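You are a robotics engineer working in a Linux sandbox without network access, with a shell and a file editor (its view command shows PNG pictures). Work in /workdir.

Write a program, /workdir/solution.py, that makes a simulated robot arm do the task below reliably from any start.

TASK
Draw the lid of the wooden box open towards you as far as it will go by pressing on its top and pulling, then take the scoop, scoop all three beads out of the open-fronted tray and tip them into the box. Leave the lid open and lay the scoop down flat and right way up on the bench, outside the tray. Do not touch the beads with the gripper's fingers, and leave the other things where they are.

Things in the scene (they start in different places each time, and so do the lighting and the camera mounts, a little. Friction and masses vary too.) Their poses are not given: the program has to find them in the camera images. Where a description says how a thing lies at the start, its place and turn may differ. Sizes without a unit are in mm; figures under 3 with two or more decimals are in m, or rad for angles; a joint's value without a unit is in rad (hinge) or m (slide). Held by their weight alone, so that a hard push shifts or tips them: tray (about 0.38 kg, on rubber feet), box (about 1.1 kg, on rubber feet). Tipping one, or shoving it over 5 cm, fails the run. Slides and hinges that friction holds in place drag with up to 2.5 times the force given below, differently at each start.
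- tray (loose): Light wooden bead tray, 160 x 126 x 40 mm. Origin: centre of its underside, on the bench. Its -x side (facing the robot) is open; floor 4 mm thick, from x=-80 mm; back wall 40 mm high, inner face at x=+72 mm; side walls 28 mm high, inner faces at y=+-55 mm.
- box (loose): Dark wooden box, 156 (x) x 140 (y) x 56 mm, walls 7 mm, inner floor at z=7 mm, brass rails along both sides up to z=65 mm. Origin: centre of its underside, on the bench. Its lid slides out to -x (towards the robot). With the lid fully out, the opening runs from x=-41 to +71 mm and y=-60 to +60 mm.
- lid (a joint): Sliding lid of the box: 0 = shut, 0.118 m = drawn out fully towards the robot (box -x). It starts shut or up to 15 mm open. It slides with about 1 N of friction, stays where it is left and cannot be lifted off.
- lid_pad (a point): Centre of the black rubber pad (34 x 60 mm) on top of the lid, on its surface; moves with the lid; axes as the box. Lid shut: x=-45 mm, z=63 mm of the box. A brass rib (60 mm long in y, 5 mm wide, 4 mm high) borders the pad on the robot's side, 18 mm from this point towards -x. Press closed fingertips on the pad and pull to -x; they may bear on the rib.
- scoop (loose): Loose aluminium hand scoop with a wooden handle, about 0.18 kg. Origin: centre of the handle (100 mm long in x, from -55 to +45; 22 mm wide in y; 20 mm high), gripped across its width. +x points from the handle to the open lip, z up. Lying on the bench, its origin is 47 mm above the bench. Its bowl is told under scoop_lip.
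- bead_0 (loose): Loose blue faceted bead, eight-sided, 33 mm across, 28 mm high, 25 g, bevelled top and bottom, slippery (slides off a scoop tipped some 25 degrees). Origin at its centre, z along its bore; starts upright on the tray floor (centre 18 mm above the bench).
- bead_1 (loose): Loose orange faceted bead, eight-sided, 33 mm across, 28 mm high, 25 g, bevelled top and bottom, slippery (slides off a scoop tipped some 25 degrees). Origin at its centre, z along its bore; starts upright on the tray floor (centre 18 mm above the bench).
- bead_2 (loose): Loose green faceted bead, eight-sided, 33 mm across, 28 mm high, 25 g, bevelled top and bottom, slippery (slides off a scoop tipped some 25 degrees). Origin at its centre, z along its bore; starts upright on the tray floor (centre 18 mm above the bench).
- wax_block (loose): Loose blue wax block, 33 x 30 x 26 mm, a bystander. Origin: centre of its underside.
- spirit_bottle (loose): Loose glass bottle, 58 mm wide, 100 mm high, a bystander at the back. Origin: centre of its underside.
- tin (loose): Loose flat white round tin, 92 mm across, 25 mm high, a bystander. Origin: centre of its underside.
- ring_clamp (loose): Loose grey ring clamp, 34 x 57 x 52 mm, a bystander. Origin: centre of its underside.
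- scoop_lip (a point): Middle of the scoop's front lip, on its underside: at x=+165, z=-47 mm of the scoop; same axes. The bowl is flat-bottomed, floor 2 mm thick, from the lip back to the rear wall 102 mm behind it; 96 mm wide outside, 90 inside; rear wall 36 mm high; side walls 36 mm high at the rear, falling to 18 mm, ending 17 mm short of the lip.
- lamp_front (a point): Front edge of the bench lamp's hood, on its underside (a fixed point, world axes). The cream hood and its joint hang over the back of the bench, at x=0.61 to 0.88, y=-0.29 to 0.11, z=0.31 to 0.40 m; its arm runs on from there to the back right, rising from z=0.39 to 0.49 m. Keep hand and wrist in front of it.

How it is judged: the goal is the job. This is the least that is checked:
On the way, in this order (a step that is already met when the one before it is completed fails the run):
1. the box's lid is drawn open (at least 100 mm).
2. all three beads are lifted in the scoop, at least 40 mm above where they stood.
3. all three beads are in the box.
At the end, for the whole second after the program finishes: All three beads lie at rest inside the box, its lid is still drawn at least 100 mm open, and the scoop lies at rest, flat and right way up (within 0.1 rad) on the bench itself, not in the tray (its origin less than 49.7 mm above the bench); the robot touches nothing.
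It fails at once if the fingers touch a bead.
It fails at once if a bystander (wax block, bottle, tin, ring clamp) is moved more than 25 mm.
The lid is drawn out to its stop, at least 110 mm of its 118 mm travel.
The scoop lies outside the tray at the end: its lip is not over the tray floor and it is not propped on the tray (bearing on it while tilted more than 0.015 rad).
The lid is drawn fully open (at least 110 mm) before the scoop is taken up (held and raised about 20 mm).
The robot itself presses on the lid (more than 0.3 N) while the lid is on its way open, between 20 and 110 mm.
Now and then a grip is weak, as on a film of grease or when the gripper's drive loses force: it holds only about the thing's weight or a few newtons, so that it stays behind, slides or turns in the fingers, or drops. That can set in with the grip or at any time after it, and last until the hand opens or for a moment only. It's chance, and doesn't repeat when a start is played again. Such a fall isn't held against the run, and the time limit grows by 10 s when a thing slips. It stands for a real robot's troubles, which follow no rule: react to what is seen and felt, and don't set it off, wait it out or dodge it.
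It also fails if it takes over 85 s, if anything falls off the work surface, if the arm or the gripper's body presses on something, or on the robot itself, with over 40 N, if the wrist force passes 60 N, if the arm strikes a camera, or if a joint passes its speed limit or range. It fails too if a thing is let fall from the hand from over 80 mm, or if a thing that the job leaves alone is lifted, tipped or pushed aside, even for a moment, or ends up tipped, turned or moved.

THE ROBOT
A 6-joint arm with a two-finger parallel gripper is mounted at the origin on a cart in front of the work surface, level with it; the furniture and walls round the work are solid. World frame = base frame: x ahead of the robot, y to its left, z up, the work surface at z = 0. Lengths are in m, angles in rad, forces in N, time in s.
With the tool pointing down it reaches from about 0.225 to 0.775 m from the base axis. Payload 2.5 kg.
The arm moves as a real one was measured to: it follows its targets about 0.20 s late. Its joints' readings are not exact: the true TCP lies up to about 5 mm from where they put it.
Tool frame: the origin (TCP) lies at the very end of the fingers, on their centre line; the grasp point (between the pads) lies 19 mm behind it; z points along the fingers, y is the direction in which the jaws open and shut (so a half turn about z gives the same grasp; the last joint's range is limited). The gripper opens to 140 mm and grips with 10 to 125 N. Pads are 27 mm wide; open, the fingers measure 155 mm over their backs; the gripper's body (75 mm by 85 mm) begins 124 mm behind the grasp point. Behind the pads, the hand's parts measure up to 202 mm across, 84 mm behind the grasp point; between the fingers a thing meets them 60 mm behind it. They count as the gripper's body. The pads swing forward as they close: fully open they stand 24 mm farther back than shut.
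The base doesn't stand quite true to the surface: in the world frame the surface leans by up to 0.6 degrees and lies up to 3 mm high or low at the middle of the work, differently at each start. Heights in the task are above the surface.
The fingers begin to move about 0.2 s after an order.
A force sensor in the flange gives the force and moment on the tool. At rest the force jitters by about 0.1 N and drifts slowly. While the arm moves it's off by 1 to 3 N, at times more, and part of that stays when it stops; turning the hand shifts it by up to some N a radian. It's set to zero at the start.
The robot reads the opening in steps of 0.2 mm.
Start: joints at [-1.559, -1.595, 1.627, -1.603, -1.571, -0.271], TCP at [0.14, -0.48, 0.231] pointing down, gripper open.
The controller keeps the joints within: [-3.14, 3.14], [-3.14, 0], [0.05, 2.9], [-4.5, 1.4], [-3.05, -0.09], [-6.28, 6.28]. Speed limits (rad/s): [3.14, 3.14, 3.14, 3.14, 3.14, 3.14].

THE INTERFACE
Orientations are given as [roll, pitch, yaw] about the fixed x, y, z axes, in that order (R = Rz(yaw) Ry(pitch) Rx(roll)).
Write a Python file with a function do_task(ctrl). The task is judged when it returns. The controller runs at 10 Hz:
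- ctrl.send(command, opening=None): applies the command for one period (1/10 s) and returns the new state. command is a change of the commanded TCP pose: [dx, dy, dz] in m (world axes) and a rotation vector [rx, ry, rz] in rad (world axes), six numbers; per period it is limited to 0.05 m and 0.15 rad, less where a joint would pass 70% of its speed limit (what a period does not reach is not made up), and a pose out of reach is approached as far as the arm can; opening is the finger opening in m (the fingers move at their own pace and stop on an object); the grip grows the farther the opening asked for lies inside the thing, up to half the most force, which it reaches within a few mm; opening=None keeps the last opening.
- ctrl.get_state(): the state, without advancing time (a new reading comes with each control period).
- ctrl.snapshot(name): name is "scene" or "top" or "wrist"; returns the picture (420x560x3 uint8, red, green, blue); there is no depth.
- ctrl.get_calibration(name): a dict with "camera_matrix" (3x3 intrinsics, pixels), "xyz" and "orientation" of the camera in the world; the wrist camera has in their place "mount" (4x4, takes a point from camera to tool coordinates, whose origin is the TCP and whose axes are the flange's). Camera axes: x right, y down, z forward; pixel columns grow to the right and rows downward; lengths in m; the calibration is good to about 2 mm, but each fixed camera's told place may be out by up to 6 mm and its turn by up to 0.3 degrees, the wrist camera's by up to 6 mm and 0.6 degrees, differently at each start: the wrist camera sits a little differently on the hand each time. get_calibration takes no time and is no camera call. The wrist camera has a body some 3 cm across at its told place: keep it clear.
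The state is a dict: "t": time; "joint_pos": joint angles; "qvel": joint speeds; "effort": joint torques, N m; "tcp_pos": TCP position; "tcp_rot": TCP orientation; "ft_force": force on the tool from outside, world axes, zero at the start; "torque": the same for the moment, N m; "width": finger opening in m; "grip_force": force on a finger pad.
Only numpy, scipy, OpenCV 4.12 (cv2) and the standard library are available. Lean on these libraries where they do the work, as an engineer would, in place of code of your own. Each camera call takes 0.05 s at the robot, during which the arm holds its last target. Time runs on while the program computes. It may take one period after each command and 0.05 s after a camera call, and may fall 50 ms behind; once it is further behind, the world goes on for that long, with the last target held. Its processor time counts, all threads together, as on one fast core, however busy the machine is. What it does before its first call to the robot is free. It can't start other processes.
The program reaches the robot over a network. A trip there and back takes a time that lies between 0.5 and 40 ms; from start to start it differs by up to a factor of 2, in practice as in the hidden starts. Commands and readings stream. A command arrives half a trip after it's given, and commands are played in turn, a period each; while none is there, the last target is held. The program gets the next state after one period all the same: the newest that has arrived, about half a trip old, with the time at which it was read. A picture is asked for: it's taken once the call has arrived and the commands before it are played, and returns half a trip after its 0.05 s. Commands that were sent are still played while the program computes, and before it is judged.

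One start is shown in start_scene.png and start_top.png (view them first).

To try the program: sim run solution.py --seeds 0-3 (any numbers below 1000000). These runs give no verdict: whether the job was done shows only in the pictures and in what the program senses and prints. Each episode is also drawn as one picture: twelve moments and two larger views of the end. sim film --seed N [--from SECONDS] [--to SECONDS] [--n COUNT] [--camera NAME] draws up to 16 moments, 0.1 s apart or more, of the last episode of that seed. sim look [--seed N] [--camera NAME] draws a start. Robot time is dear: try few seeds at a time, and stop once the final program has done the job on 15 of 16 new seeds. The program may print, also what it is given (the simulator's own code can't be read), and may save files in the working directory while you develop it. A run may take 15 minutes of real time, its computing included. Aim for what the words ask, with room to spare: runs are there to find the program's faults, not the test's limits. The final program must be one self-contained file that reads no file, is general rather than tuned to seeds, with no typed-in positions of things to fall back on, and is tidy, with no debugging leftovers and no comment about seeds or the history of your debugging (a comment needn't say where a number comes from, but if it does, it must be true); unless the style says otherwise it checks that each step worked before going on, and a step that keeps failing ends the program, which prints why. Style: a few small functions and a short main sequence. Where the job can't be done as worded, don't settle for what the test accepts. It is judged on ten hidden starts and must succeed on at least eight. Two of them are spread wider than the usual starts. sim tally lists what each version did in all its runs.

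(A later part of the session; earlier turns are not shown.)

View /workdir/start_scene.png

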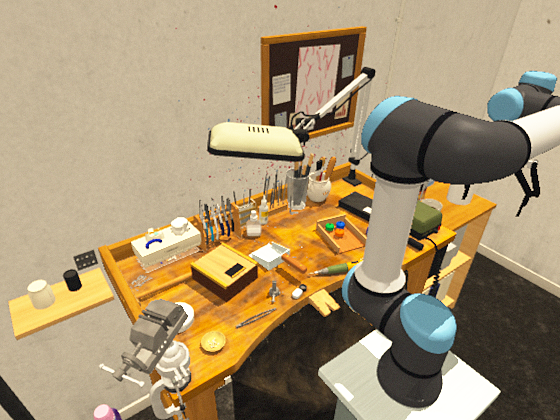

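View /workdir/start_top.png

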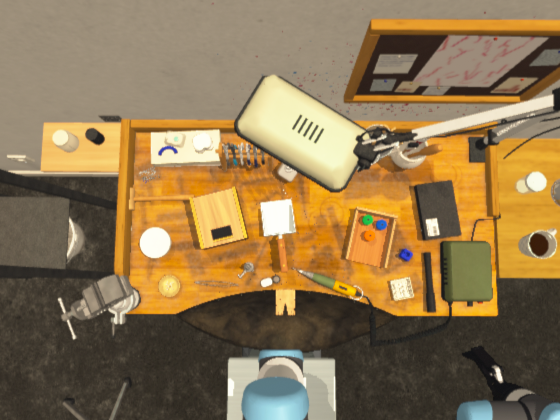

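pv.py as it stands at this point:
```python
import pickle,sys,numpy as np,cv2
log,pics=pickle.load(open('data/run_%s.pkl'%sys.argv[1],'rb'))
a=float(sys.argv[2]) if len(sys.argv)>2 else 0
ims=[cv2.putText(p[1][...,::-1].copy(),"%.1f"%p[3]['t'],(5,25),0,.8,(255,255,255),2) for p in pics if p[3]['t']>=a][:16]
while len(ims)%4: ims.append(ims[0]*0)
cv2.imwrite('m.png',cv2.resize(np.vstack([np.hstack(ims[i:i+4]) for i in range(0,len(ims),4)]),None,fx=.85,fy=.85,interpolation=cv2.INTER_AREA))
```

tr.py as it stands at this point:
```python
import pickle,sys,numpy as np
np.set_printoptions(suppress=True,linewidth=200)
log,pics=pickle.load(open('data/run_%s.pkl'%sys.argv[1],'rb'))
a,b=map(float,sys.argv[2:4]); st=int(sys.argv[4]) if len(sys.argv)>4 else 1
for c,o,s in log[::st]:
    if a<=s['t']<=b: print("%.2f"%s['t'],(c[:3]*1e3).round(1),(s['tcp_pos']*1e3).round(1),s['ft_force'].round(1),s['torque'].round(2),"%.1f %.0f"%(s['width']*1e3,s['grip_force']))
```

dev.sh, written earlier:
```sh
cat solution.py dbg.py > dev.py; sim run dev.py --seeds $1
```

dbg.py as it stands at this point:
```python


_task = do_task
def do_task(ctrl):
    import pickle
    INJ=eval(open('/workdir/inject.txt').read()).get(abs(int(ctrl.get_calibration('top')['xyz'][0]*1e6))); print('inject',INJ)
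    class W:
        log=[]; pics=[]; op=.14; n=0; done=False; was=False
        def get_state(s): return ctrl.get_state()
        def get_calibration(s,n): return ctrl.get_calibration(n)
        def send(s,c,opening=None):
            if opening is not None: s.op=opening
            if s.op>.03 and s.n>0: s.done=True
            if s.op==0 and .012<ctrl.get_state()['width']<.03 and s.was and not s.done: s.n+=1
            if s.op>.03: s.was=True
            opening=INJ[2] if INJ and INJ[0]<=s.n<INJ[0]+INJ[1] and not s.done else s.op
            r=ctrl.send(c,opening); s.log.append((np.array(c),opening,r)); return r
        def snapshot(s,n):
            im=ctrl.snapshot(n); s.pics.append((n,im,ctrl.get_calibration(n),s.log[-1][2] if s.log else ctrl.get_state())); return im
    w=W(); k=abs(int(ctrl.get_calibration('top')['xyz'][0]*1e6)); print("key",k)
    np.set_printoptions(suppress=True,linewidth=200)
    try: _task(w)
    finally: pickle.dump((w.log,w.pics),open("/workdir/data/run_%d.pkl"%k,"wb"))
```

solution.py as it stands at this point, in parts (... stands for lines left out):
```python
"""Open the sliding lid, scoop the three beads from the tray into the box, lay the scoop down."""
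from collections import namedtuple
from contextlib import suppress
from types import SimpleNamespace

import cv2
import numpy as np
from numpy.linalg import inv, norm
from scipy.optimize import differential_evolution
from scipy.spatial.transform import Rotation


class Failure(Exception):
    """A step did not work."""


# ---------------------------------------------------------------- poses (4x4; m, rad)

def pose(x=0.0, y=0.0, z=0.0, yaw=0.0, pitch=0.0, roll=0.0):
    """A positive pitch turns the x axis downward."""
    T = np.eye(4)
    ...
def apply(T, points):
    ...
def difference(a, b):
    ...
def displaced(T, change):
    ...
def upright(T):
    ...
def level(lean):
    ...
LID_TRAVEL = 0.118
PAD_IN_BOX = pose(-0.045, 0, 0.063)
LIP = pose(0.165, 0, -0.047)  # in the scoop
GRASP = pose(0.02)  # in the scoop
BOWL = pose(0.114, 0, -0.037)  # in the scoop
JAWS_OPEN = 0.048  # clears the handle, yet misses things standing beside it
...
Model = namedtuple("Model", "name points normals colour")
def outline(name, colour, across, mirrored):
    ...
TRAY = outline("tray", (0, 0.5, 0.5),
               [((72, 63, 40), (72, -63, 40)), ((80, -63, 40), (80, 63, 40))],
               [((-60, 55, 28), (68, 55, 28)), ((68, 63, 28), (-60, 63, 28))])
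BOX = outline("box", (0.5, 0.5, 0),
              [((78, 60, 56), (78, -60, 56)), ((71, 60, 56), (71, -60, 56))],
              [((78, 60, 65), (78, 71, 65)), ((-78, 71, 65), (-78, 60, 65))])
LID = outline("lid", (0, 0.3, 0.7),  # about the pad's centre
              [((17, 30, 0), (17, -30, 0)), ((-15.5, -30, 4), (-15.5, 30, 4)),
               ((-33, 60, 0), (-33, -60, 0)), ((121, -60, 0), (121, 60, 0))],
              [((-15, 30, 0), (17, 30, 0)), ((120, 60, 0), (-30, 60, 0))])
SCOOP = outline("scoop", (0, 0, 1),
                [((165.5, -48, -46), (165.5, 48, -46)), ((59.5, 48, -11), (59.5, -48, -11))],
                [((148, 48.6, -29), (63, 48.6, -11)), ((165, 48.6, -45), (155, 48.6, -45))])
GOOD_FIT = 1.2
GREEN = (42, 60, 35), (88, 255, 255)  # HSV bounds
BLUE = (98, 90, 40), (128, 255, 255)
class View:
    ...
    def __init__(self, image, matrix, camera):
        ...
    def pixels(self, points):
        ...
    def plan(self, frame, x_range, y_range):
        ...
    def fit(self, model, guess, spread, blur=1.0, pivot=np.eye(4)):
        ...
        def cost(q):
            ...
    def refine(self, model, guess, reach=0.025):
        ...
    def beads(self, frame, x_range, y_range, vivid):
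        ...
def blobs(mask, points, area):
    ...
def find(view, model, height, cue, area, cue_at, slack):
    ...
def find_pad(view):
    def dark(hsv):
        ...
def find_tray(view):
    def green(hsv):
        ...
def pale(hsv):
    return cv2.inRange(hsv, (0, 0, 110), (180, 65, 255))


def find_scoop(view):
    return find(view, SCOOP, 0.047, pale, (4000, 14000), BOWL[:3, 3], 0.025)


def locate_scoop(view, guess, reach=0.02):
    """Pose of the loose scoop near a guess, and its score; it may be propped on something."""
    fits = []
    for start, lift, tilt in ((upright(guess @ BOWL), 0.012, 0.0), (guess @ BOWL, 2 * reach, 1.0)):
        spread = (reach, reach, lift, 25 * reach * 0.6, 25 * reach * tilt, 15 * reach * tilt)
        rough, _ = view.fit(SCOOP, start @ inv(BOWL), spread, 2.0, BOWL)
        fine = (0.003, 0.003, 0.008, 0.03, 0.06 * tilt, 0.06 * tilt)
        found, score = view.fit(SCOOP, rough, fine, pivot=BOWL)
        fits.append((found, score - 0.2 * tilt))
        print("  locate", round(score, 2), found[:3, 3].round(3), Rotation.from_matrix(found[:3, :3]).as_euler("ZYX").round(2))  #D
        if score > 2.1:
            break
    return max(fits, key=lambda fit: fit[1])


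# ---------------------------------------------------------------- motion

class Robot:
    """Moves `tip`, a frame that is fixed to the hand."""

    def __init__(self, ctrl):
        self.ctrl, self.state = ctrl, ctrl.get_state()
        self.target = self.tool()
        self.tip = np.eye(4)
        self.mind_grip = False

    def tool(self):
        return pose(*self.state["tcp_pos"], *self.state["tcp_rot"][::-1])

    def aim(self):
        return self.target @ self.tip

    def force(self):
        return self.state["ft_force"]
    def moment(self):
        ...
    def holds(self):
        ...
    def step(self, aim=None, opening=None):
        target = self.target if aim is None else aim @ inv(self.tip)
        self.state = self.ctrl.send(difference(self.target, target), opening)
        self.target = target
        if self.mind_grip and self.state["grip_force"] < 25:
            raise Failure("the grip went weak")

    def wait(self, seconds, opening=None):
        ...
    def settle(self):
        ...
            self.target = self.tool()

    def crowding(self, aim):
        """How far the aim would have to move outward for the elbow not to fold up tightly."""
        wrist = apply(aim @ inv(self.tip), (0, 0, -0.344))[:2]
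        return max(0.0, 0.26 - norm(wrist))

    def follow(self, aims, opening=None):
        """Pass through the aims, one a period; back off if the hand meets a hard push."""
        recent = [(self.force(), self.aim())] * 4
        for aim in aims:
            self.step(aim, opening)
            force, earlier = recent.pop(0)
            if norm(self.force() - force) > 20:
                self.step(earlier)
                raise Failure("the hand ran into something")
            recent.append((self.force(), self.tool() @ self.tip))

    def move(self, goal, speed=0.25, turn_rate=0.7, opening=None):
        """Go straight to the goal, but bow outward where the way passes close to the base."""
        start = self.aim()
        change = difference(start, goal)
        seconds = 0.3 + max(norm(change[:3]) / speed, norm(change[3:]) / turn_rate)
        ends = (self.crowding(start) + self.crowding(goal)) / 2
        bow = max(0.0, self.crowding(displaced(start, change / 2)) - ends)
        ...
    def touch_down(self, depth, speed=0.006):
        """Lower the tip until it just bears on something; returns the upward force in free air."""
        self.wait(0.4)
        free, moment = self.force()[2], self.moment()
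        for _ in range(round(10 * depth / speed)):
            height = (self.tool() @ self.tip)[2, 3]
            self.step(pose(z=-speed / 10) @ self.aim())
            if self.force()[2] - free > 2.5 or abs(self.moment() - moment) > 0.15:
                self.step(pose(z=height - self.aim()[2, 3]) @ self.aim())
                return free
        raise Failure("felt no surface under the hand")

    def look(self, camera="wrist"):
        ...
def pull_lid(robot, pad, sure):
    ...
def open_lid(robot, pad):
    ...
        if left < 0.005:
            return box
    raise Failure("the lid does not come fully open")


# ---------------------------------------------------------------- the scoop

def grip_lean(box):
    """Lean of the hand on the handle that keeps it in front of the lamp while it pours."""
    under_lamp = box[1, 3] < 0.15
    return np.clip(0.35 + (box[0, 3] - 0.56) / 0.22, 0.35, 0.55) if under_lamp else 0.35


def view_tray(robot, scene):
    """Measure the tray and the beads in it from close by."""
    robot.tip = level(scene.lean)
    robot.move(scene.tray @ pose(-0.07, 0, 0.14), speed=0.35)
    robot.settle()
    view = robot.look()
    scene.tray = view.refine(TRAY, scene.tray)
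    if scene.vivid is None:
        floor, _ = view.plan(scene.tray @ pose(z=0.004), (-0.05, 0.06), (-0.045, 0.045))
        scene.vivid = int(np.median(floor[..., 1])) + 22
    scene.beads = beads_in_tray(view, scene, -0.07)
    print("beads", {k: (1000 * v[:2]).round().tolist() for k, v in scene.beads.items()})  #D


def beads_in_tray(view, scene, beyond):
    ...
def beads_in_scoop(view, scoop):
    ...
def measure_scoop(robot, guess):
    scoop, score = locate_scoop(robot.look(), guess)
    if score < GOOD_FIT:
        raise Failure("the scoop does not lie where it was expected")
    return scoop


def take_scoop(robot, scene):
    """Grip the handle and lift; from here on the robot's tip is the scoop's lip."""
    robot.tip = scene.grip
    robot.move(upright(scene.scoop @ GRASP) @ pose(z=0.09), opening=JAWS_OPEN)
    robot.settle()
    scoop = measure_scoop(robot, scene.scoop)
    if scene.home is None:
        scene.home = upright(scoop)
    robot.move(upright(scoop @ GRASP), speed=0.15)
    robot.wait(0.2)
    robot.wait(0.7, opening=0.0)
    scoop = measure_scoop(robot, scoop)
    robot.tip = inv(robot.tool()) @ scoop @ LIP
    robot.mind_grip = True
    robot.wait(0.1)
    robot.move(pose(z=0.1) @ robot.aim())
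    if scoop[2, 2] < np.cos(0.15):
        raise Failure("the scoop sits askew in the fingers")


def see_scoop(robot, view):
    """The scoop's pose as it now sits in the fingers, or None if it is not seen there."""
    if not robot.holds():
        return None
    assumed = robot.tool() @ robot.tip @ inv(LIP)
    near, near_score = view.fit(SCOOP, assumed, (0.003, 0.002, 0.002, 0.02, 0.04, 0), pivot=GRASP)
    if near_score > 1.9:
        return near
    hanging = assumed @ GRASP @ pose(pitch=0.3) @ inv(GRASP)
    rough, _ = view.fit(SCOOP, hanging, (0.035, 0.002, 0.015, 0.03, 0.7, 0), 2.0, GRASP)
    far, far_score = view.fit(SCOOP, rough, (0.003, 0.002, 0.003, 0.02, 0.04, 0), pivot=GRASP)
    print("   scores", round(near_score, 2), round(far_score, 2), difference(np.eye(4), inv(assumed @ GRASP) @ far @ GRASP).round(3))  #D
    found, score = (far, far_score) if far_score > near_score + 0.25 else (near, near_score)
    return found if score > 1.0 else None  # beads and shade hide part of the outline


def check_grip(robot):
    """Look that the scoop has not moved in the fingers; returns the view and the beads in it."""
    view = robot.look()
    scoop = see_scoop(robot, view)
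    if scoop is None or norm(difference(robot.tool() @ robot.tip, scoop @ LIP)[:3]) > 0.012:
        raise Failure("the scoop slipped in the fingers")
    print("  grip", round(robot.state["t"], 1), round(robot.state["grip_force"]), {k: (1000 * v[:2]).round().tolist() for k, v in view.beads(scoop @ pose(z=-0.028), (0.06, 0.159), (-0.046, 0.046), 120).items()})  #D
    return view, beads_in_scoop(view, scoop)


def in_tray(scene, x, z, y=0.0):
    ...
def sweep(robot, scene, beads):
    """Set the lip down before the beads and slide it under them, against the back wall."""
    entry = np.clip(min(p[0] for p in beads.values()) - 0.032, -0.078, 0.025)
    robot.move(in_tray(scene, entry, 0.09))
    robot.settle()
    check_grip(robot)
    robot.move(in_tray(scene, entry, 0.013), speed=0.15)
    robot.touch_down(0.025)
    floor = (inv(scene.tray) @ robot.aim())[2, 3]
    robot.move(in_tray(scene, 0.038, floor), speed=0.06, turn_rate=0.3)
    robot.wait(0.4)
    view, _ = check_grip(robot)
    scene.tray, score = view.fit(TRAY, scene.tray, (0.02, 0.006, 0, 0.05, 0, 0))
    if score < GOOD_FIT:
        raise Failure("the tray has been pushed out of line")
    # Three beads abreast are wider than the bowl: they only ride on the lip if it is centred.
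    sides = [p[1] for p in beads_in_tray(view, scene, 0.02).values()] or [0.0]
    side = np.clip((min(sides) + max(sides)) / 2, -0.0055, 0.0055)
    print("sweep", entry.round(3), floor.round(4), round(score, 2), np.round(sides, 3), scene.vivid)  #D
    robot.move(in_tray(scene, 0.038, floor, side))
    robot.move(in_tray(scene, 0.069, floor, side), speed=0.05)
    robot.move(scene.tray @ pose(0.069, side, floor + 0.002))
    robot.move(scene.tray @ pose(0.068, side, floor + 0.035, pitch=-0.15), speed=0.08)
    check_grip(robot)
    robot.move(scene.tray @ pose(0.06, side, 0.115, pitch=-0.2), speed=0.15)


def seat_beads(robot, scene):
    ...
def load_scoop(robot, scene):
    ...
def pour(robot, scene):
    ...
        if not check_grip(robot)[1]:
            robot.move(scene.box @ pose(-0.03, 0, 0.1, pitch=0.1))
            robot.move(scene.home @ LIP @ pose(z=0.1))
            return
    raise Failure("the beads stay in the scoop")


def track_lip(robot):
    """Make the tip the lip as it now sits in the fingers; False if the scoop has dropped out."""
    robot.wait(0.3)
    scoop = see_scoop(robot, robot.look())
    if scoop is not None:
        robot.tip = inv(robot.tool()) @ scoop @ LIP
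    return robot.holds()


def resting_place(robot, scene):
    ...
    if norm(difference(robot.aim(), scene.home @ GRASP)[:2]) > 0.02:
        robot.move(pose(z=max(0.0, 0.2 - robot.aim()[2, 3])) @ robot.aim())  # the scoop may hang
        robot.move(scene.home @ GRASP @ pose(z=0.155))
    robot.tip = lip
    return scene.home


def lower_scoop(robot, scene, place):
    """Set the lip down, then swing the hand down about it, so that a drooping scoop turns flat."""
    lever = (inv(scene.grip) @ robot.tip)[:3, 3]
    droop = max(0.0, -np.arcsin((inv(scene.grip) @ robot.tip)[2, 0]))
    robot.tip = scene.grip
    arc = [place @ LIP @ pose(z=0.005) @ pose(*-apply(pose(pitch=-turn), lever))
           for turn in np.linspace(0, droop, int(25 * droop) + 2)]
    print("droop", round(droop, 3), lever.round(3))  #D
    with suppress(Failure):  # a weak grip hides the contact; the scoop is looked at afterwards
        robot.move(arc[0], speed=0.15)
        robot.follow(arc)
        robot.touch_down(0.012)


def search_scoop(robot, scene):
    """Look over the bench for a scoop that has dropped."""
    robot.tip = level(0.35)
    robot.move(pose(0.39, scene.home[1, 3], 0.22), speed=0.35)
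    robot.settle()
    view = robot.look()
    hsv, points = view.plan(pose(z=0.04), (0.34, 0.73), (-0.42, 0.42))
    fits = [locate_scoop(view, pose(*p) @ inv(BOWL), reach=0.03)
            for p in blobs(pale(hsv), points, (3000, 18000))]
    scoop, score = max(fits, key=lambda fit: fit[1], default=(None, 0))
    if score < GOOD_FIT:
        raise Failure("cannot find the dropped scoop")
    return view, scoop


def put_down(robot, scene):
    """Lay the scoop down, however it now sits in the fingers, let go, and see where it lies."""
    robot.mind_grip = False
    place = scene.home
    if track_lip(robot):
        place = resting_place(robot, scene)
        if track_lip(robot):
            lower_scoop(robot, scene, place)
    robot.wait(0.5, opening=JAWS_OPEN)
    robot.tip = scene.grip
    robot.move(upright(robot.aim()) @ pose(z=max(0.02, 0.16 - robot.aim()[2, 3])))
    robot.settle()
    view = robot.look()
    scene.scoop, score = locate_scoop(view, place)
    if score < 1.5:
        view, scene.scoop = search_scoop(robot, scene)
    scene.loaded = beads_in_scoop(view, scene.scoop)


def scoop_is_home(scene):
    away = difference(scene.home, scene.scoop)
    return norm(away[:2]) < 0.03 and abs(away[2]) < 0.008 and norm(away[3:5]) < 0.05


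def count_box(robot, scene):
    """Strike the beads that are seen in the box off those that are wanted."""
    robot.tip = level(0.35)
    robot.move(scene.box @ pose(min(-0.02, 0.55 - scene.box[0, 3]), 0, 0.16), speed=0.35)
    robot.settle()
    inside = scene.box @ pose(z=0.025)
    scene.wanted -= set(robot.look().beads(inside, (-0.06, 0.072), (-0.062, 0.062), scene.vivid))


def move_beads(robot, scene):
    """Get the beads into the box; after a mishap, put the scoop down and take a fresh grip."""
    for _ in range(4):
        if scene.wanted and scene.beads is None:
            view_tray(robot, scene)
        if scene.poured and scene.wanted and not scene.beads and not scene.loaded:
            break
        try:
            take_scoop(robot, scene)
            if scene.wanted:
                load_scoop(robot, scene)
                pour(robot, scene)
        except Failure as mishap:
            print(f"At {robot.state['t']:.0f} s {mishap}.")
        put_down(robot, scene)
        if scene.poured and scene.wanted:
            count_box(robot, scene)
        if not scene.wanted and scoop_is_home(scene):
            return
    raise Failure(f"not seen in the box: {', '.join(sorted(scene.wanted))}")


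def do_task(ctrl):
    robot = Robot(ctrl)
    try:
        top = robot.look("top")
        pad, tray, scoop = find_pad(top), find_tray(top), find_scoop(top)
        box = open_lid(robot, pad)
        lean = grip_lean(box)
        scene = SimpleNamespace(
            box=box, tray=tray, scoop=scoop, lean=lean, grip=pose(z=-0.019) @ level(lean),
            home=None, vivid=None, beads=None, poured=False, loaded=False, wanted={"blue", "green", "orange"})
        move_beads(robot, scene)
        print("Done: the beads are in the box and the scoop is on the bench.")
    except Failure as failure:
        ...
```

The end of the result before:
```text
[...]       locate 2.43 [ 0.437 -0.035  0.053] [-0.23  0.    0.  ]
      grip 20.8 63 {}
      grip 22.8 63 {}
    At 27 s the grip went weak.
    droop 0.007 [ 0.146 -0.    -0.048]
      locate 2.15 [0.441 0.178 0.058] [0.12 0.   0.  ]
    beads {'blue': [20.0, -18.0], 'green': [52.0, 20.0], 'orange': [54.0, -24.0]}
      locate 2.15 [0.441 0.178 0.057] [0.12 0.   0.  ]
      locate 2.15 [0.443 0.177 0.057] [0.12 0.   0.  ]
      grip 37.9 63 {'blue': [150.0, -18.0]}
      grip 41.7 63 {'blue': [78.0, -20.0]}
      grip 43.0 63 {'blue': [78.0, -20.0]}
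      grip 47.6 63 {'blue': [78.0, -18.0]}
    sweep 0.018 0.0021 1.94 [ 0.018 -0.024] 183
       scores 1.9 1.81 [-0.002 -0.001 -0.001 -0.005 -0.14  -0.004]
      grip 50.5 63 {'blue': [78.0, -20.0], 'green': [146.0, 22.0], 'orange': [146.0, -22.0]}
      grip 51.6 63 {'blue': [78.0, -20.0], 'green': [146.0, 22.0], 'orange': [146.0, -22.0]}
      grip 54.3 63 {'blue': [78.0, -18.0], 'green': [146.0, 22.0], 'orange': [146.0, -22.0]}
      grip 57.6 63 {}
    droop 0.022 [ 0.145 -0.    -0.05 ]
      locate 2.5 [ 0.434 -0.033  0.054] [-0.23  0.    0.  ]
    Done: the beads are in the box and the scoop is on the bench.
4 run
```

```bash
cd /workdir; python3 pv.py 385267 19; cp m.png m1.png; python3 pv.py 394874 34; python3 tr.py 385267 30 33
```

View /workdir/m1.png

View /workdir/m.png

```text
30.02 [  0.    0.3 -13.6] [390.1 163.8  81.1] [-3.3 -4.8 -0.3] [-0.48  0.84  0.16] 48.1 0
30.12 [  0.    0.3 -13.6] [390.2 164.   69.4] [-2.9 -3.5 -1.1] [-0.49  0.8   0.14] 48.1 0
30.23 [  0.    0.2 -12.5] [390.3 164.3  56.6] [-3.5 -2.8 -0. ] [-0.46  0.85  0.15] 48.1 0
30.32 [  0.    0.2 -10.3] [390.3 164.5  43.7] [-3.4 -4.6 -0.7] [-0.49  0.81  0.14] 48.1 0
30.43 [ 0.   0.1 -7. ] [390.2 164.7  31.8] [-3.6 -3.9 -0.6] [-0.48  0.85  0.15] 48.1 0
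30.52 [ 0.   0.  -2.6] [390.  164.9  22. ] [-2.8 -3.9 -1.1] [-0.48  0.84  0.15] 48.1 0
30.62 [0. 0. 0.] [389.8 165.   15.4] [-3.4 -4.  -0.1] [-0.52  0.77  0.16] 48.1 0
30.73 [0. 0. 0.] [391.2 165.2  13.4] [-8.6 -3.4 22.6] [-0.16 -0.38  0.25] 48.1 12
30.82 [0. 0. 0.] [392.  165.3  13. ] [-10.6  -3.8  29.8] [-0.05 -0.78  0.3 ] 48.1 15
30.93 [0. 0. 0.] [392.3 165.3  12.8] [-11.4  -3.5  32.1] [-0.   -0.97  0.31] 48.1 17
31.02 [0. 0. 0.] [393.8 164.2  13.7] [  0.1 -15.8  36.2] [-3.2  -4.69 -1.2 ] 30.1 15
31.12 [0. 0. 0.] [394.2 164.7  14.1] [-7.4 -8.6 42.5] [-1.01 -3.57 -0.41] 19.8 80
31.23 [0. 0. 0.] [394.2 164.8  14.1] [-7.  -8.8 42.4] [-1.04 -3.58 -0.44] 19.8 80
31.32 [0. 0. 0.] [394.2 164.8  14.1] [-7.3 -8.9 42.5] [-1.05 -3.56 -0.44] 19.8 80
31.43 [0. 0. 0.] [394.2 164.8  14.1] [-7.3 -8.9 42.8] [-1.05 -3.56 -0.44] 19.8 80
31.86 [0. 0. 0.] [394.2 164.8  14.1] [-7.2 -8.9 42.6] [-1.05 -3.55 -0.44] 19.8 80
31.96 [0.  0.  4.3] [394.1 164.8  14.2] [-5.  -8.5 39.2] [-0.96 -3.79 -0.4 ] 19.8 78
32.06 [ 0.   0.  11.3] [393.2 164.8  14.9] [ 1.8 -6.8 17.8] [-0.94 -3.23 -0.25] 19.8 67
32.16 [  0.    0.  -15.6] [390.2 165.   17. ] [-3.4 -4.9 -3.1] [-0.59  1.23  0.17] 19.8 61
32.26 [0. 0. 0.] [390.  165.1  16.3] [-2.9 -4.1 -2.9] [-0.58  1.08  0.16] 19.8 61
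32.36 [0. 0. 0.] [390.9 165.3  13.9] [-9.9 -5.6 20.5] [-0.05 -0.19  0.26] 19.8 64
32.46 [0. 0. 0.] [391.8 165.4  13.2] [-20.4  -7.3  38.7] [0.07 0.91 0.46] 19.8 71
```

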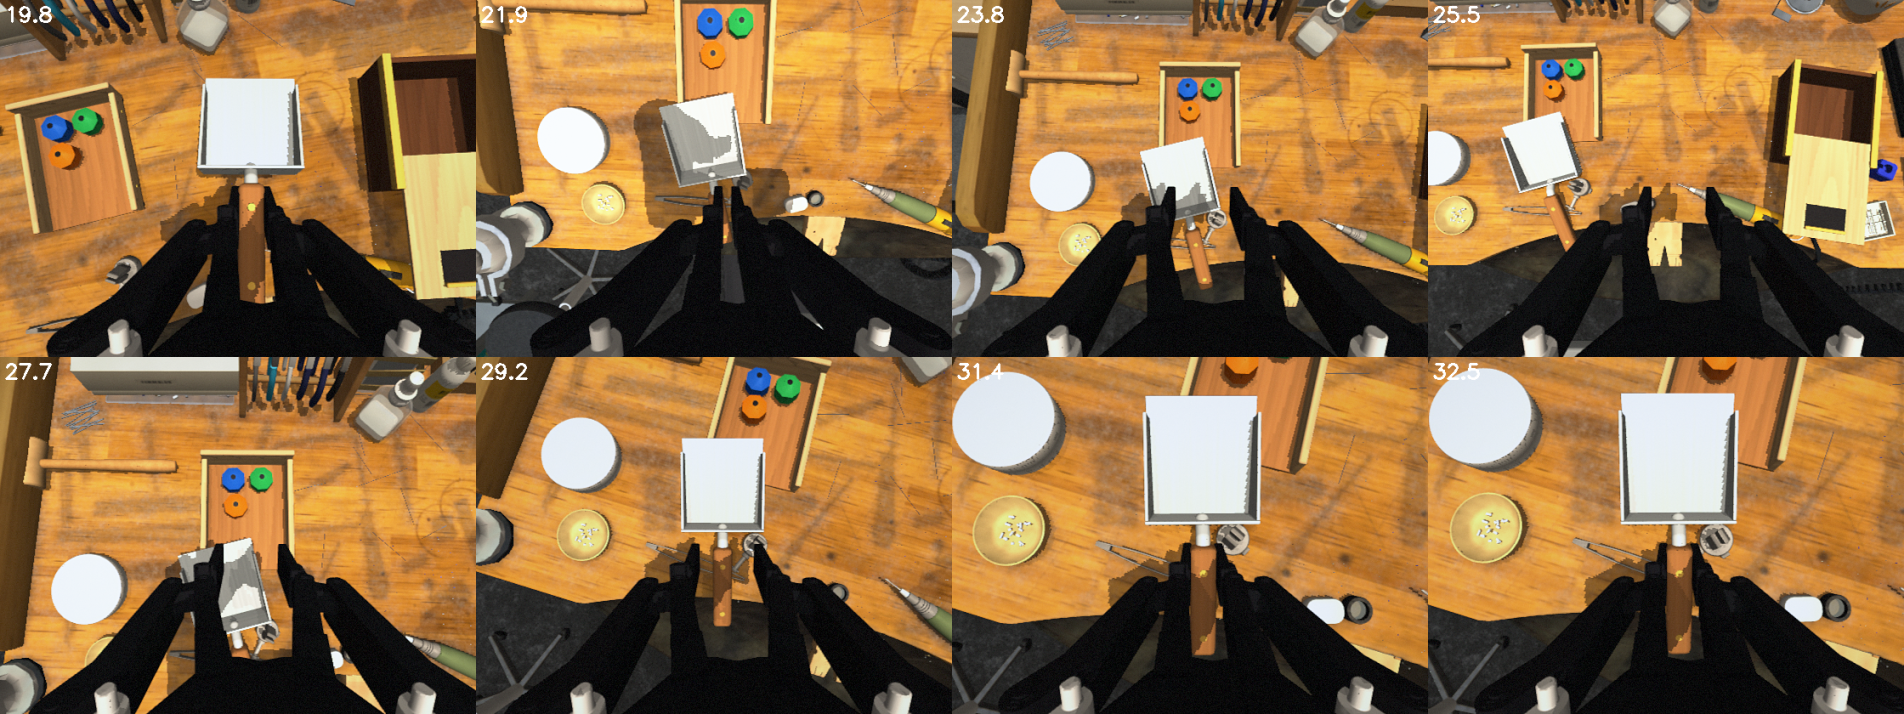

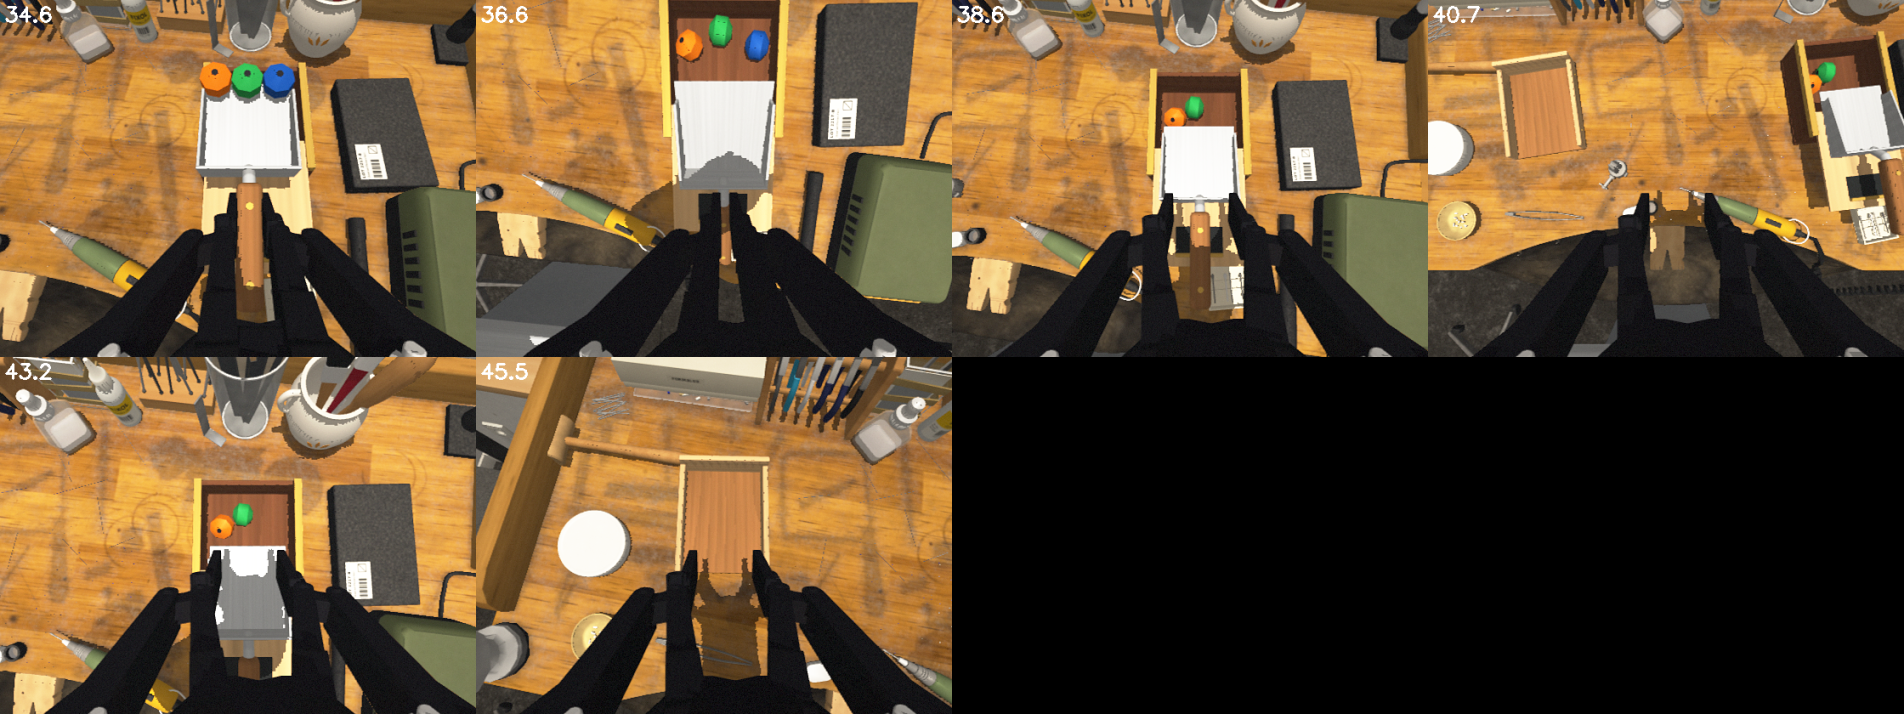

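```bash
cd /workdir; python3 - <<'E'
s=open('solution.py').read()
def R(a,b):
    global s
    assert a in s,a
    s=s.replace(a,b)
def B(a,b,new):
    global s
    i=s.index(a); j=s.index(b,i) if b else len(s); s=s[:i]+new+s[j:]
R('''    """A step did not work."""
''','''    """A step cannot be completed."""


class Mishap(Failure):
    """A slip or a bump, after which the scoop is put down and taken up afresh."""
''')
for m in ("the grip went weak","the hand ran into something","the scoop sits askew in the fingers","the scoop slipped in the fingers","the tray has been pushed out of line","felt no surface under the hand"):
    R('Failure("%s")'%m,'Mishap("%s")'%m)
B("def locate_scoop","# ------",'''def locate_scoop(view, guess, reach=0.02):
    """Pose and score of the loose scoop near a guess: lying flat, or else propped on something."""
    fits = []
    for bowl, lift, tilt in ((upright(guess @ BOWL), 0.012, 0.0), (guess @ BOWL, 2 * reach, 1.0)):
        spread = (reach, reach, lift, 0.5, 0.7 * tilt, 0.4 * tilt)
        rough, _ = view.fit(SCOOP, bowl @ inv(BOWL), spread, 2.0, BOWL)
        spread = (0.003, 0.003, 0.008, 0.03, 0.06 * tilt, 0.06 * tilt)
        found, score = view.fit(SCOOP, rough, spread, pivot=BOWL)
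        fits.append((found, score - 0.2 * tilt))
        print("  locate", round(score, 2), found[:3, 3].round(3), Rotation.from_matrix(found[:3, :3]).as_euler("ZYX").round(2))  #D
        if score > 2.1:
            break
    return max(fits, key=lambda fit: fit[1])


def search_scoop(view, likely):
    """Pose of the scoop after it has left the hand, wherever it has come to lie."""
    fits = [locate_scoop(view, likely)]
    if fits[0][1] < 2.0:
        hsv, points = view.plan(pose(z=0.04), (0.3, 0.73), (-0.42, 0.42))
        fits += [locate_scoop(view, pose(*p) @ inv(BOWL), reach=0.03)
                 for p in blobs(pale(hsv), points, (3000, 18000))]
    scoop, score = max(fits, key=lambda fit: fit[1])
    if score < GOOD_FIT:
        raise Failure("cannot find the scoop again")
    return scoop


''')
B("    def follow","    def move",'''    def follow(self, aims, opening=None):
        """Pass through the aims, one a period; back off if the hand meets a hard push."""
        recent = [(self.force(), self.aim())] * 5
        for aim in aims:
            self.step(aim, opening)
            force, earlier = recent.pop(0)
            push = self.force() - force
            if norm(push) > 18 and push @ difference(earlier, aim)[:3] < 0:
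                self.step(earlier)
                raise Mishap("the hand ran into something")
            recent.append((self.force(), self.tool() @ self.tip))

''')
B("def take_scoop","def see_scoop",'''def take_scoop(robot, scene):
    """Grip the handle and lift; from here on the robot's tip is the scoop's lip."""
    robot.tip = scene.grip
    robot.move(upright(scene.scoop @ GRASP) @ pose(z=0.1), opening=JAWS_OPEN)
    robot.settle()
    scoop = measure_scoop(robot, scene.scoop)
    if scene.home is None:
        scene.home = upright(scoop)
    grasp = upright(scoop @ GRASP)
    grasp[2, 3] = max(grasp[2, 3], scene.home[2, 3] - 0.015)  # keeps the fingertips off the bench
    robot.move(grasp, speed=0.15)
    robot.wait(0.2)
    robot.wait(0.7, opening=0.0)
    scoop = measure_scoop(robot, scoop)
    robot.tip = inv(robot.tool()) @ scoop @ LIP
    robot.mind_grip = True
    robot.move(pose(z=0.1) @ robot.aim())
    if scoop[2, 2] < np.cos(0.15):
        raise Mishap("the scoop sits askew in the fingers")


''')
B("def pour","def track_lip",'''def count_box(view, scene):
    """Strike the beads that are seen in the box off those that are wanted."""
    inside = scene.box @ pose(z=0.025)
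    scene.wanted -= set(view.beads(inside, (-0.06, 0.072), (-0.062, 0.062), scene.vivid))


def pour(robot, scene):
    """Carry the beads to the box, tip them in from just above its rim and bring the scoop back."""
    scene.beads, scene.carried = None, True
    robot.move(scene.box @ pose(0.0, 0, 0.11, pitch=-0.15), speed=0.22)
    check_grip(robot)
    robot.move(scene.box @ pose(-0.02, 0, 0.07, pitch=0.25))
    for pitch in (0.6, 0.72):
        robot.move(scene.box @ pose(-0.02, 0, 0.066, pitch=pitch), turn_rate=0.3)
        robot.wait(0.8)
        if not check_grip(robot)[1]:
            break
    else:
        raise Failure("the beads stay in the scoop")
    robot.move(scene.box @ pose(-0.04, 0, 0.1, pitch=0.05))
    robot.wait(0.3)
    count_box(robot.look(), scene)
    robot.move(scene.home @ LIP @ pose(z=0.1))


''')
B("def lower_scoop",None,'''def lower_scoop(robot, scene, place):
    """Set the lip down, then swing the hand down about it, so that a drooping scoop turns flat."""
    lip = inv(scene.grip) @ robot.tip
    droop = -np.arcsin(lip[2, 0])
    # A scoop that sits lip up is levelled by the hand instead.
    robot.tip = scene.grip
    arc = [place @ LIP @ pose(z=0.005, pitch=max(0.0, -droop))
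           @ pose(*-apply(pose(pitch=-turn), lip[:3, 3]))
           for turn in np.linspace(0, max(0.0, droop), int(25 * abs(droop)) + 2)]
    print("droop", round(droop, 3), lip[:3, 3].round(3))  #D
    with suppress(Mishap):  # a weak grip hides the contact; the scoop is looked at afterwards
        robot.move(arc[0], speed=0.15)
        robot.follow(arc)
        robot.touch_down(0.012)


def put_down(robot, scene):
    """Lay the scoop down, however it now sits in the fingers, let go, and see where it lies."""
    robot.mind_grip = False
    place = robot.aim() @ inv(LIP)
    if track_lip(robot):
        place = resting_place(robot, scene)
        if track_lip(robot):
            lower_scoop(robot, scene, place)
    robot.wait(0.5, opening=JAWS_OPEN)
    robot.tip = scene.grip
    robot.move(upright(robot.aim()) @ pose(z=max(0.02, 0.19 - robot.aim()[2, 3])))
    robot.settle()
    view = robot.look()
    scene.scoop = search_scoop(view, place)
    scene.loaded = beads_in_scoop(view, scene.scoop)


def scoop_is_home(scene):
    away = difference(scene.home, scene.scoop)
    return norm(away[:2]) < 0.03 and abs(away[2]) < 0.008 and norm(away[3:5]) < 0.05


# ---------------------------------------------------------------- the job

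def take_stock(robot, scene):
    """Find out where the beads are that are still wanted."""
    if scene.wanted and scene.carried:
        robot.tip = level(0.35)
        robot.move(scene.box @ pose(min(-0.02, 0.55 - scene.box[0, 3]), 0, 0.18), speed=0.35)
        robot.settle()
        count_box(robot.look(), scene)
    if scene.wanted and scene.beads is None:
        view_tray(robot, scene)
    if scene.wanted and scene.carried:
        scene.unseen |= scene.wanted - set(scene.beads) - scene.loaded
        scene.wanted -= scene.unseen


def attempt(robot, scene):
    """One grip on the scoop, from taking it up to putting it down."""
    try:
        take_scoop(robot, scene)
        if scene.wanted:
            load_scoop(robot, scene)
            pour(robot, scene)
    except Mishap as mishap:
        print(f"At {robot.state['t']:.0f} s {mishap}.")
    except Failure:
        put_down(robot, scene)
        raise
    put_down(robot, scene)


def move_beads(robot, scene):
    take_stock(robot, scene)
    for _ in range(4):
        attempt(robot, scene)
        take_stock(robot, scene)
        if not scene.wanted and scoop_is_home(scene):
            return
    raise Failure("four grips on the scoop ended in a mishap")


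def do_task(ctrl):
    robot = Robot(ctrl)
    try:
        top = robot.look("top")
        pad, tray, scoop = find_pad(top), find_tray(top), find_scoop(top)
        scene = Scene(open_lid(robot, pad), tray, scoop)
        move_beads(robot, scene)
    except Failure as failure:
        print(f"Stopped: {failure}.")
        return
    print(f"Finished, but out of sight (under the lid, or spilt): {', '.join(scene.unseen)}."
          if scene.unseen else "Done: all beads seen in the box, the scoop flat on the bench.")
''')
B("def grip_lean","def view_tray",'''class Scene:
    """What is known of the things on the bench."""

    def __init__(self, box, tray, scoop):
        self.box, self.tray, self.scoop = box, tray, scoop
        self.home = None  # where the scoop lay at the start
        self.vivid = None  # saturation between that of the tray's wood and the orange bead
        self.beads = None  # those in the tray, or None when they need a fresh look
        self.wanted = {"blue", "green", "orange"}  # still to be brought to the box
        self.loaded, self.unseen = set(), set()  # in the loose scoop; out of sight
        self.carried = False  # whether a load has set off for the box
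        # The hand leans back on the handle far enough to stay before the lamp while it pours.
        extra = (box[0, 3] - 0.56) / 0.22 if box[1, 3] < 0.15 else 0.0
        self.lean = 0.35 + np.clip(extra, 0.0, 0.2)
        self.grip = pose(z=-0.019) @ level(self.lean)  # the point between the pads


''')
R("from types import SimpleNamespace\n","")
R("scene.tray @ pose(-0.07, 0, 0.14)","scene.tray @ pose(-0.09, 0, 0.16)")
open('solution.py','w').write(s)
E
python3 - <<'E'
import pickle,cv2,numpy as np
for k,t in ((394874,43.2),(403604,57.6),(408858,53.2)):
  for n,im,c,s in pickle.load(open('/workdir/data/run_%d.pkl'%k,'rb'))[1]:
    if abs(s['t']-t)<.15:
        h=cv2.cvtColor(im,cv2.COLOR_RGB2HSV); r=h[150:215,250:335] if k==394874 else h[0:80,240:340]; r=r.reshape(-1,3); r=r[(r[:,0]>3)&(r[:,0]<19)]
        print(k,'bead',np.percentile(r[r[:,2]>190],[10,50,90],axis=0).tolist(),'wood',np.percentile(r[r[:,2]<160],[10,50,90],axis=0).tolist())
E
echo '{391972:(3,999,.0),385267:(28,3,.03),403604:(185,999,.0218),394874:(160,3,.03),420729:(24,999,.0219)}' > inject.txt; sh dev.sh 1,3,5,6 | grep -v "find\|drawn\|fit "
```

```text
394874 bead [[12.0, 213.0, 224.8], [14.0, 225.0, 249.0], [18.0, 232.0, 255.0]] wood [[9.0, 133.0, 65.0], [11.0, 151.0, 151.0], [12.0, 157.0, 158.0]]
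403604 bead [[15.0, 221.0, 235.0], [16.0, 230.0, 240.0], [17.0, 237.0, 243.0]] wood [[11.0, 153.0, 117.0], [12.0, 159.0, 129.0], [13.0, 166.0, 138.0]]
408858 bead [[13.0, 210.0, 216.0], [14.0, 225.0, 245.0], [18.0, 233.0, 255.0]] wood [[10.0, 145.0, 111.0], [11.0, 152.0, 121.0], [12.0, 159.0, 129.0]]
seed 1: ran (72.78 s, 2.23 s of it while the program computed)
  peaks (forces smoothed over 0.04 s; joint_speed as a share of its limit): {'wrist_N': 9.81, 'joint_speed': 0.6}
  printed:
    inject (24, 999, 0.0219)
    key 420729
    left -0.0009 1.62
    beads {'blue': [2.0, 2.0], 'green': [50.0, -24.0], 'orange': [42.0, 22.0]}
      locate 2.34 [0.495 0.022 0.046] [0.1 0.  0. ]
      locate 2.23 [0.496 0.027 0.046] [0.09 0.   0.  ]
      grip 19.6 63 {}
    At 21 s the grip went weak.
       scores 0.18 0.9 [-0.022 -0.001 -0.004  0.001  0.877  0.016]
       scores 0.08 1.02 [-0.022 -0.001 -0.005 -0.003  0.895  0.019]
    droop 0.896 [ 0.034  0.005 -0.148]
      locate 2.36 [0.494 0.022 0.047] [0.1 0.  0. ]
    beads {'blue': [2.0, 2.0], 'green': [50.0, -24.0], 'orange': [44.0, 20.0]}
      locate 2.33 [0.494 0.022 0.046] [0.1 0.  0. ]
      locate 2.24 [0.495 0.026 0.046] [0.1 0.  0. ]
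    At 37 s the grip went weak.
    droop 0.009 [ 0.146  0.005 -0.052]
      locate 2.33 [0.494 0.021 0.047] [0.1 0.  0. ]
      locate 2.32 [0.494 0.021 0.047] [0.1 0.  0. ]
      locate 2.22 [0.496 0.026 0.046] [0.09 0.   0.  ]
      grip 46.8 63 {}
      grip 48.5 63 {}
      grip 53.8 63 {}
    sweep -0.03 0.0028 1.62 [ 0.002 -0.028  0.032] 191
       scores 1.43 1.37 [-0.002  0.002 -0.003  0.008 -0.214  0.011]
      grip 56.7 63 {'blue': [152.0, 0.0], 'green': [150.0, -32.0], 'orange': [150.0, 30.0]}
       scores 1.54 1.53 [-0.     0.    -0.007 -0.002 -0.083 -0.   ]
      grip 57.8 63 {'blue': [152.0, 0.0], 'green': [148.0, -32.0], 'orange': [150.0, 30.0]}
       scores 1.54 1.56 [-0.    -0.    -0.005 -0.001 -0.058 -0.   ]
      grip 60.1 63 {'blue': [152.0, 0.0], 'green': [150.0, -32.0], 'orange': [148.0, 30.0]}
      grip 63.6 63 {}
    droop 0.041 [ 0.145  0.005 -0.054]
      locate 2.32 [0.493 0.022 0.047] [0.1 0.  0. ]
    Done: all beads seen in the box, the scoop flat on the bench.
seed 3: ran (65.05 s, 5.21 s of it while the program computed)
  peaks (forces smoothed over 0.04 s; joint_speed as a share of its limit): {'wrist_N': 9.18, 'joint_speed': 0.4}
  printed:
    inject (160, 3, 0.03)
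    key 394874
    left -0.0008 1.31
    beads {'blue': [46.0, -22.0], 'green': [-2.0, -2.0], 'orange': [46.0, 20.0]}
      locate 2.41 [ 0.461 -0.023  0.049] [0.11 0.   0.  ]
      locate 2.28 [ 0.462 -0.022  0.048] [0.11 0.   0.  ]
      grip 20.6 62 {}
      grip 22.4 62 {}
      grip 27.8 62 {'green': [154.0, 2.0]}
    sweep -0.034 0.0026 1.93 [-0.028  0.002  0.032] 182
       scores 1.51 1.56 [-0.003  0.003 -0.002  0.008 -0.21   0.001]
      grip 30.6 62 {'blue': [150.0, -32.0], 'green': [150.0, 0.0], 'orange': [150.0, 32.0]}
       scores 1.6 1.68 [ 0.    -0.    -0.007  0.    -0.06  -0.   ]
      grip 31.8 62 {'blue': [150.0, -32.0], 'green': [150.0, 0.0], 'orange': [150.0, 32.0]}
       scores 1.65 1.56 [-0.    -0.002  0.018  0.002  0.184  0.017]
      grip 34.7 62 {'blue': [150.0, -32.0], 'green': [150.0, 0.0], 'orange': [150.0, 32.0]}
    At 37 s the grip went weak.
      locate 1.48 [ 0.387 -0.317  0.145] [0.11 0.   0.  ]
      locate 1.76 [ 0.393 -0.317  0.157] [ 0.11  0.09 -0.01]
      locate 1.29 [ 0.41  -0.304  0.08 ] [0.11 0.   0.  ]
      locate 1.46 [ 0.392 -0.302  0.127] [ 0.05  0.   -0.17]
      locate 0.59 [0.59  0.001 0.075] [-0.07  0.    0.  ]
      locate 1.04 [ 0.617 -0.012  0.032] [ 0.16 -0.25  0.09]
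    beads {}
      locate 1.93 [ 0.387 -0.32   0.146] [0.13 0.   0.  ]
      locate 2.02 [ 0.385 -0.317  0.16 ] [ 0.11  0.04 -0.02]
      locate 1.5 [ 0.394 -0.317  0.14 ] [0.11 0.   0.  ]
      locate 2.2 [ 0.376 -0.323  0.09 ] [ 0.13 -0.44  0.03]
    At 49 s the grip went weak.
      locate 1.64 [ 0.387 -0.317  0.148] [0.11 0.   0.  ]
      locate 2.16 [ 0.374 -0.324  0.103] [ 0.12 -0.35  0.06]
      locate 1.17 [ 0.416 -0.306  0.092] [0.11 0.   0.  ]
      locate 1.94 [ 0.391 -0.327  0.098] [ 0.14 -0.21  0.04]
      locate 1.0 [ 0.571 -0.028  0.084] [0.13 0.   0.  ]
      locate 1.16 [ 0.6   -0.059  0.082] [0.49 0.05 0.32]
      locate 1.63 [ 0.385 -0.319  0.152] [0.12 0.   0.  ]
      locate 2.12 [ 0.373 -0.324  0.104] [ 0.13 -0.36  0.05]
      locate 1.05 [ 0.398 -0.313  0.14 ] [0.08 0.   0.  ]
      locate 1.95 [ 0.392 -0.311  0.069] [ 0.1  -0.43 -0.03]
    At 55 s the grip went weak.
      locate 1.44 [ 0.407 -0.324  0.118] [0.15 0.   0.  ]
      locate 2.16 [ 0.374 -0.324  0.098] [ 0.13 -0.39  0.04]
      locate 1.21 [ 0.419 -0.307  0.094] [0.12 0.   0.  ]
      locate 1.98 [ 0.388 -0.308  0.094] [ 0.09 -0.26 -0.09]
      locate 1.61 [ 0.385 -0.319  0.152] [0.12 0.   0.  ]
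      locate 2.14 [ 0.372 -0.315  0.102] [ 0.11 -0.37 -0.07]
      locate 1.18 [ 0.399 -0.304  0.139] [-0.  0.  0.]
      locate 2.51 [ 0.38  -0.305  0.068] [ 0.   -0.56  0.  ]
    At 61 s the grip went weak.
      locate 1.67 [ 0.393 -0.303  0.118] [-0.  0.  0.]
      locate 2.04 [ 0.395 -0.32   0.117] [0.05 0.02 0.12]
      locate 1.63 [ 0.408 -0.3    0.088] [-0.01  0.    0.  ]
      locate 2.18 [ 0.403 -0.299  0.079] [-0.01 -0.08 -0.02]
      locate 0.97 [ 0.577 -0.002  0.066] [0.09 0.   0.  ]
      locate 1.23 [ 0.586 -0.073  0.1  ] [0.51 0.1  0.33]
    Stopped: four grips on the scoop ended in a mishap.
seed 5: ran (26.02 s, 1.39 s of it while the program computed)
  peaks (forces smoothed over 0.04 s; joint_speed as a share of its limit): {'wrist_N': 9.89, 'joint_speed': 0.43}
  printed:
    inject (28, 3, 0.03)
    key 385267
    left -0.002 1.94
    beads {'blue': [42.0, 18.0], 'green': [42.0, -20.0], 'orange': [4.0, 14.0]}
      locate 2.58 [ 0.455 -0.03   0.046] [-0.2  0.   0. ]
      locate 2.53 [ 0.456 -0.031  0.045] [-0.2  0.   0. ]
      grip 19.9 62 {}
    At 22 s the grip went weak.
      locate 0.71 [0.401 0.159 0.143] [0.04 0.   0.  ]
      locate 0.71 [0.407 0.174 0.218] [ 0.04  0.4  -0.41]
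      locate 1.0 [0.375 0.136 0.057] [0.53 0.   0.  ]
      locate 1.31 [0.427 0.178 0.112] [ 0.46  0.64 -0.22]
      locate 0.72 [0.364 0.357 0.088] [0.13 0.   0.  ]
      locate 1.31 [0.367 0.36  0.024] [ 0.27  0.05 -0.04]
seed 6: ran (51.93 s, 1.58 s of it while the program computed)
  peaks (forces smoothed over 0.04 s; joint_speed as a share of its limit): {'wrist_N': 9.12, 'joint_speed': 0.39}
  printed:
    inject (185, 999, 0.0218)
    key 403604
    left -0.0013 1.75
    beads {'blue': [2.0, -20.0], 'green': [52.0, 20.0], 'orange': [44.0, -24.0]}
      locate 2.48 [ 0.436 -0.033  0.053] [-0.24  0.    0.  ]
      locate 2.43 [ 0.437 -0.035  0.053] [-0.23  0.    0.  ]
      grip 21.1 63 {}
      grip 23.1 63 {}
      grip 28.5 63 {'blue': [146.0, -18.0]}
    sweep -0.03 0.0022 1.95 [-0.018  0.018 -0.024] 183
       scores 1.9 1.84 [-0.     0.     0.004  0.001  0.023 -0.002]
      grip 31.3 63 {'blue': [120.0, -10.0], 'green': [146.0, 22.0], 'orange': [148.0, -22.0]}
      grip 32.4 63 {'blue': [120.0, -10.0], 'green': [146.0, 22.0], 'orange': [148.0, -22.0]}
      grip 35.1 63 {'blue': [120.0, -10.0], 'green': [146.0, 22.0], 'orange': [148.0, -22.0]}
      grip 38.4 63 {}
    At 39 s the grip went weak.
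       scores 0.63 1.68 [-0.005  0.001 -0.002  0.002  0.09   0.016]
       scores 0.08 1.86 [ 0.001 -0.001 -0.001 -0.001  0.459 -0.02 ]
    droop 0.55 [ 0.097 -0.001 -0.12 ]
      locate 2.48 [ 0.435 -0.033  0.054] [-0.23  0.    0.  ]
    Done: all beads seen in the box, the scoop flat on the bench.
4 run
```

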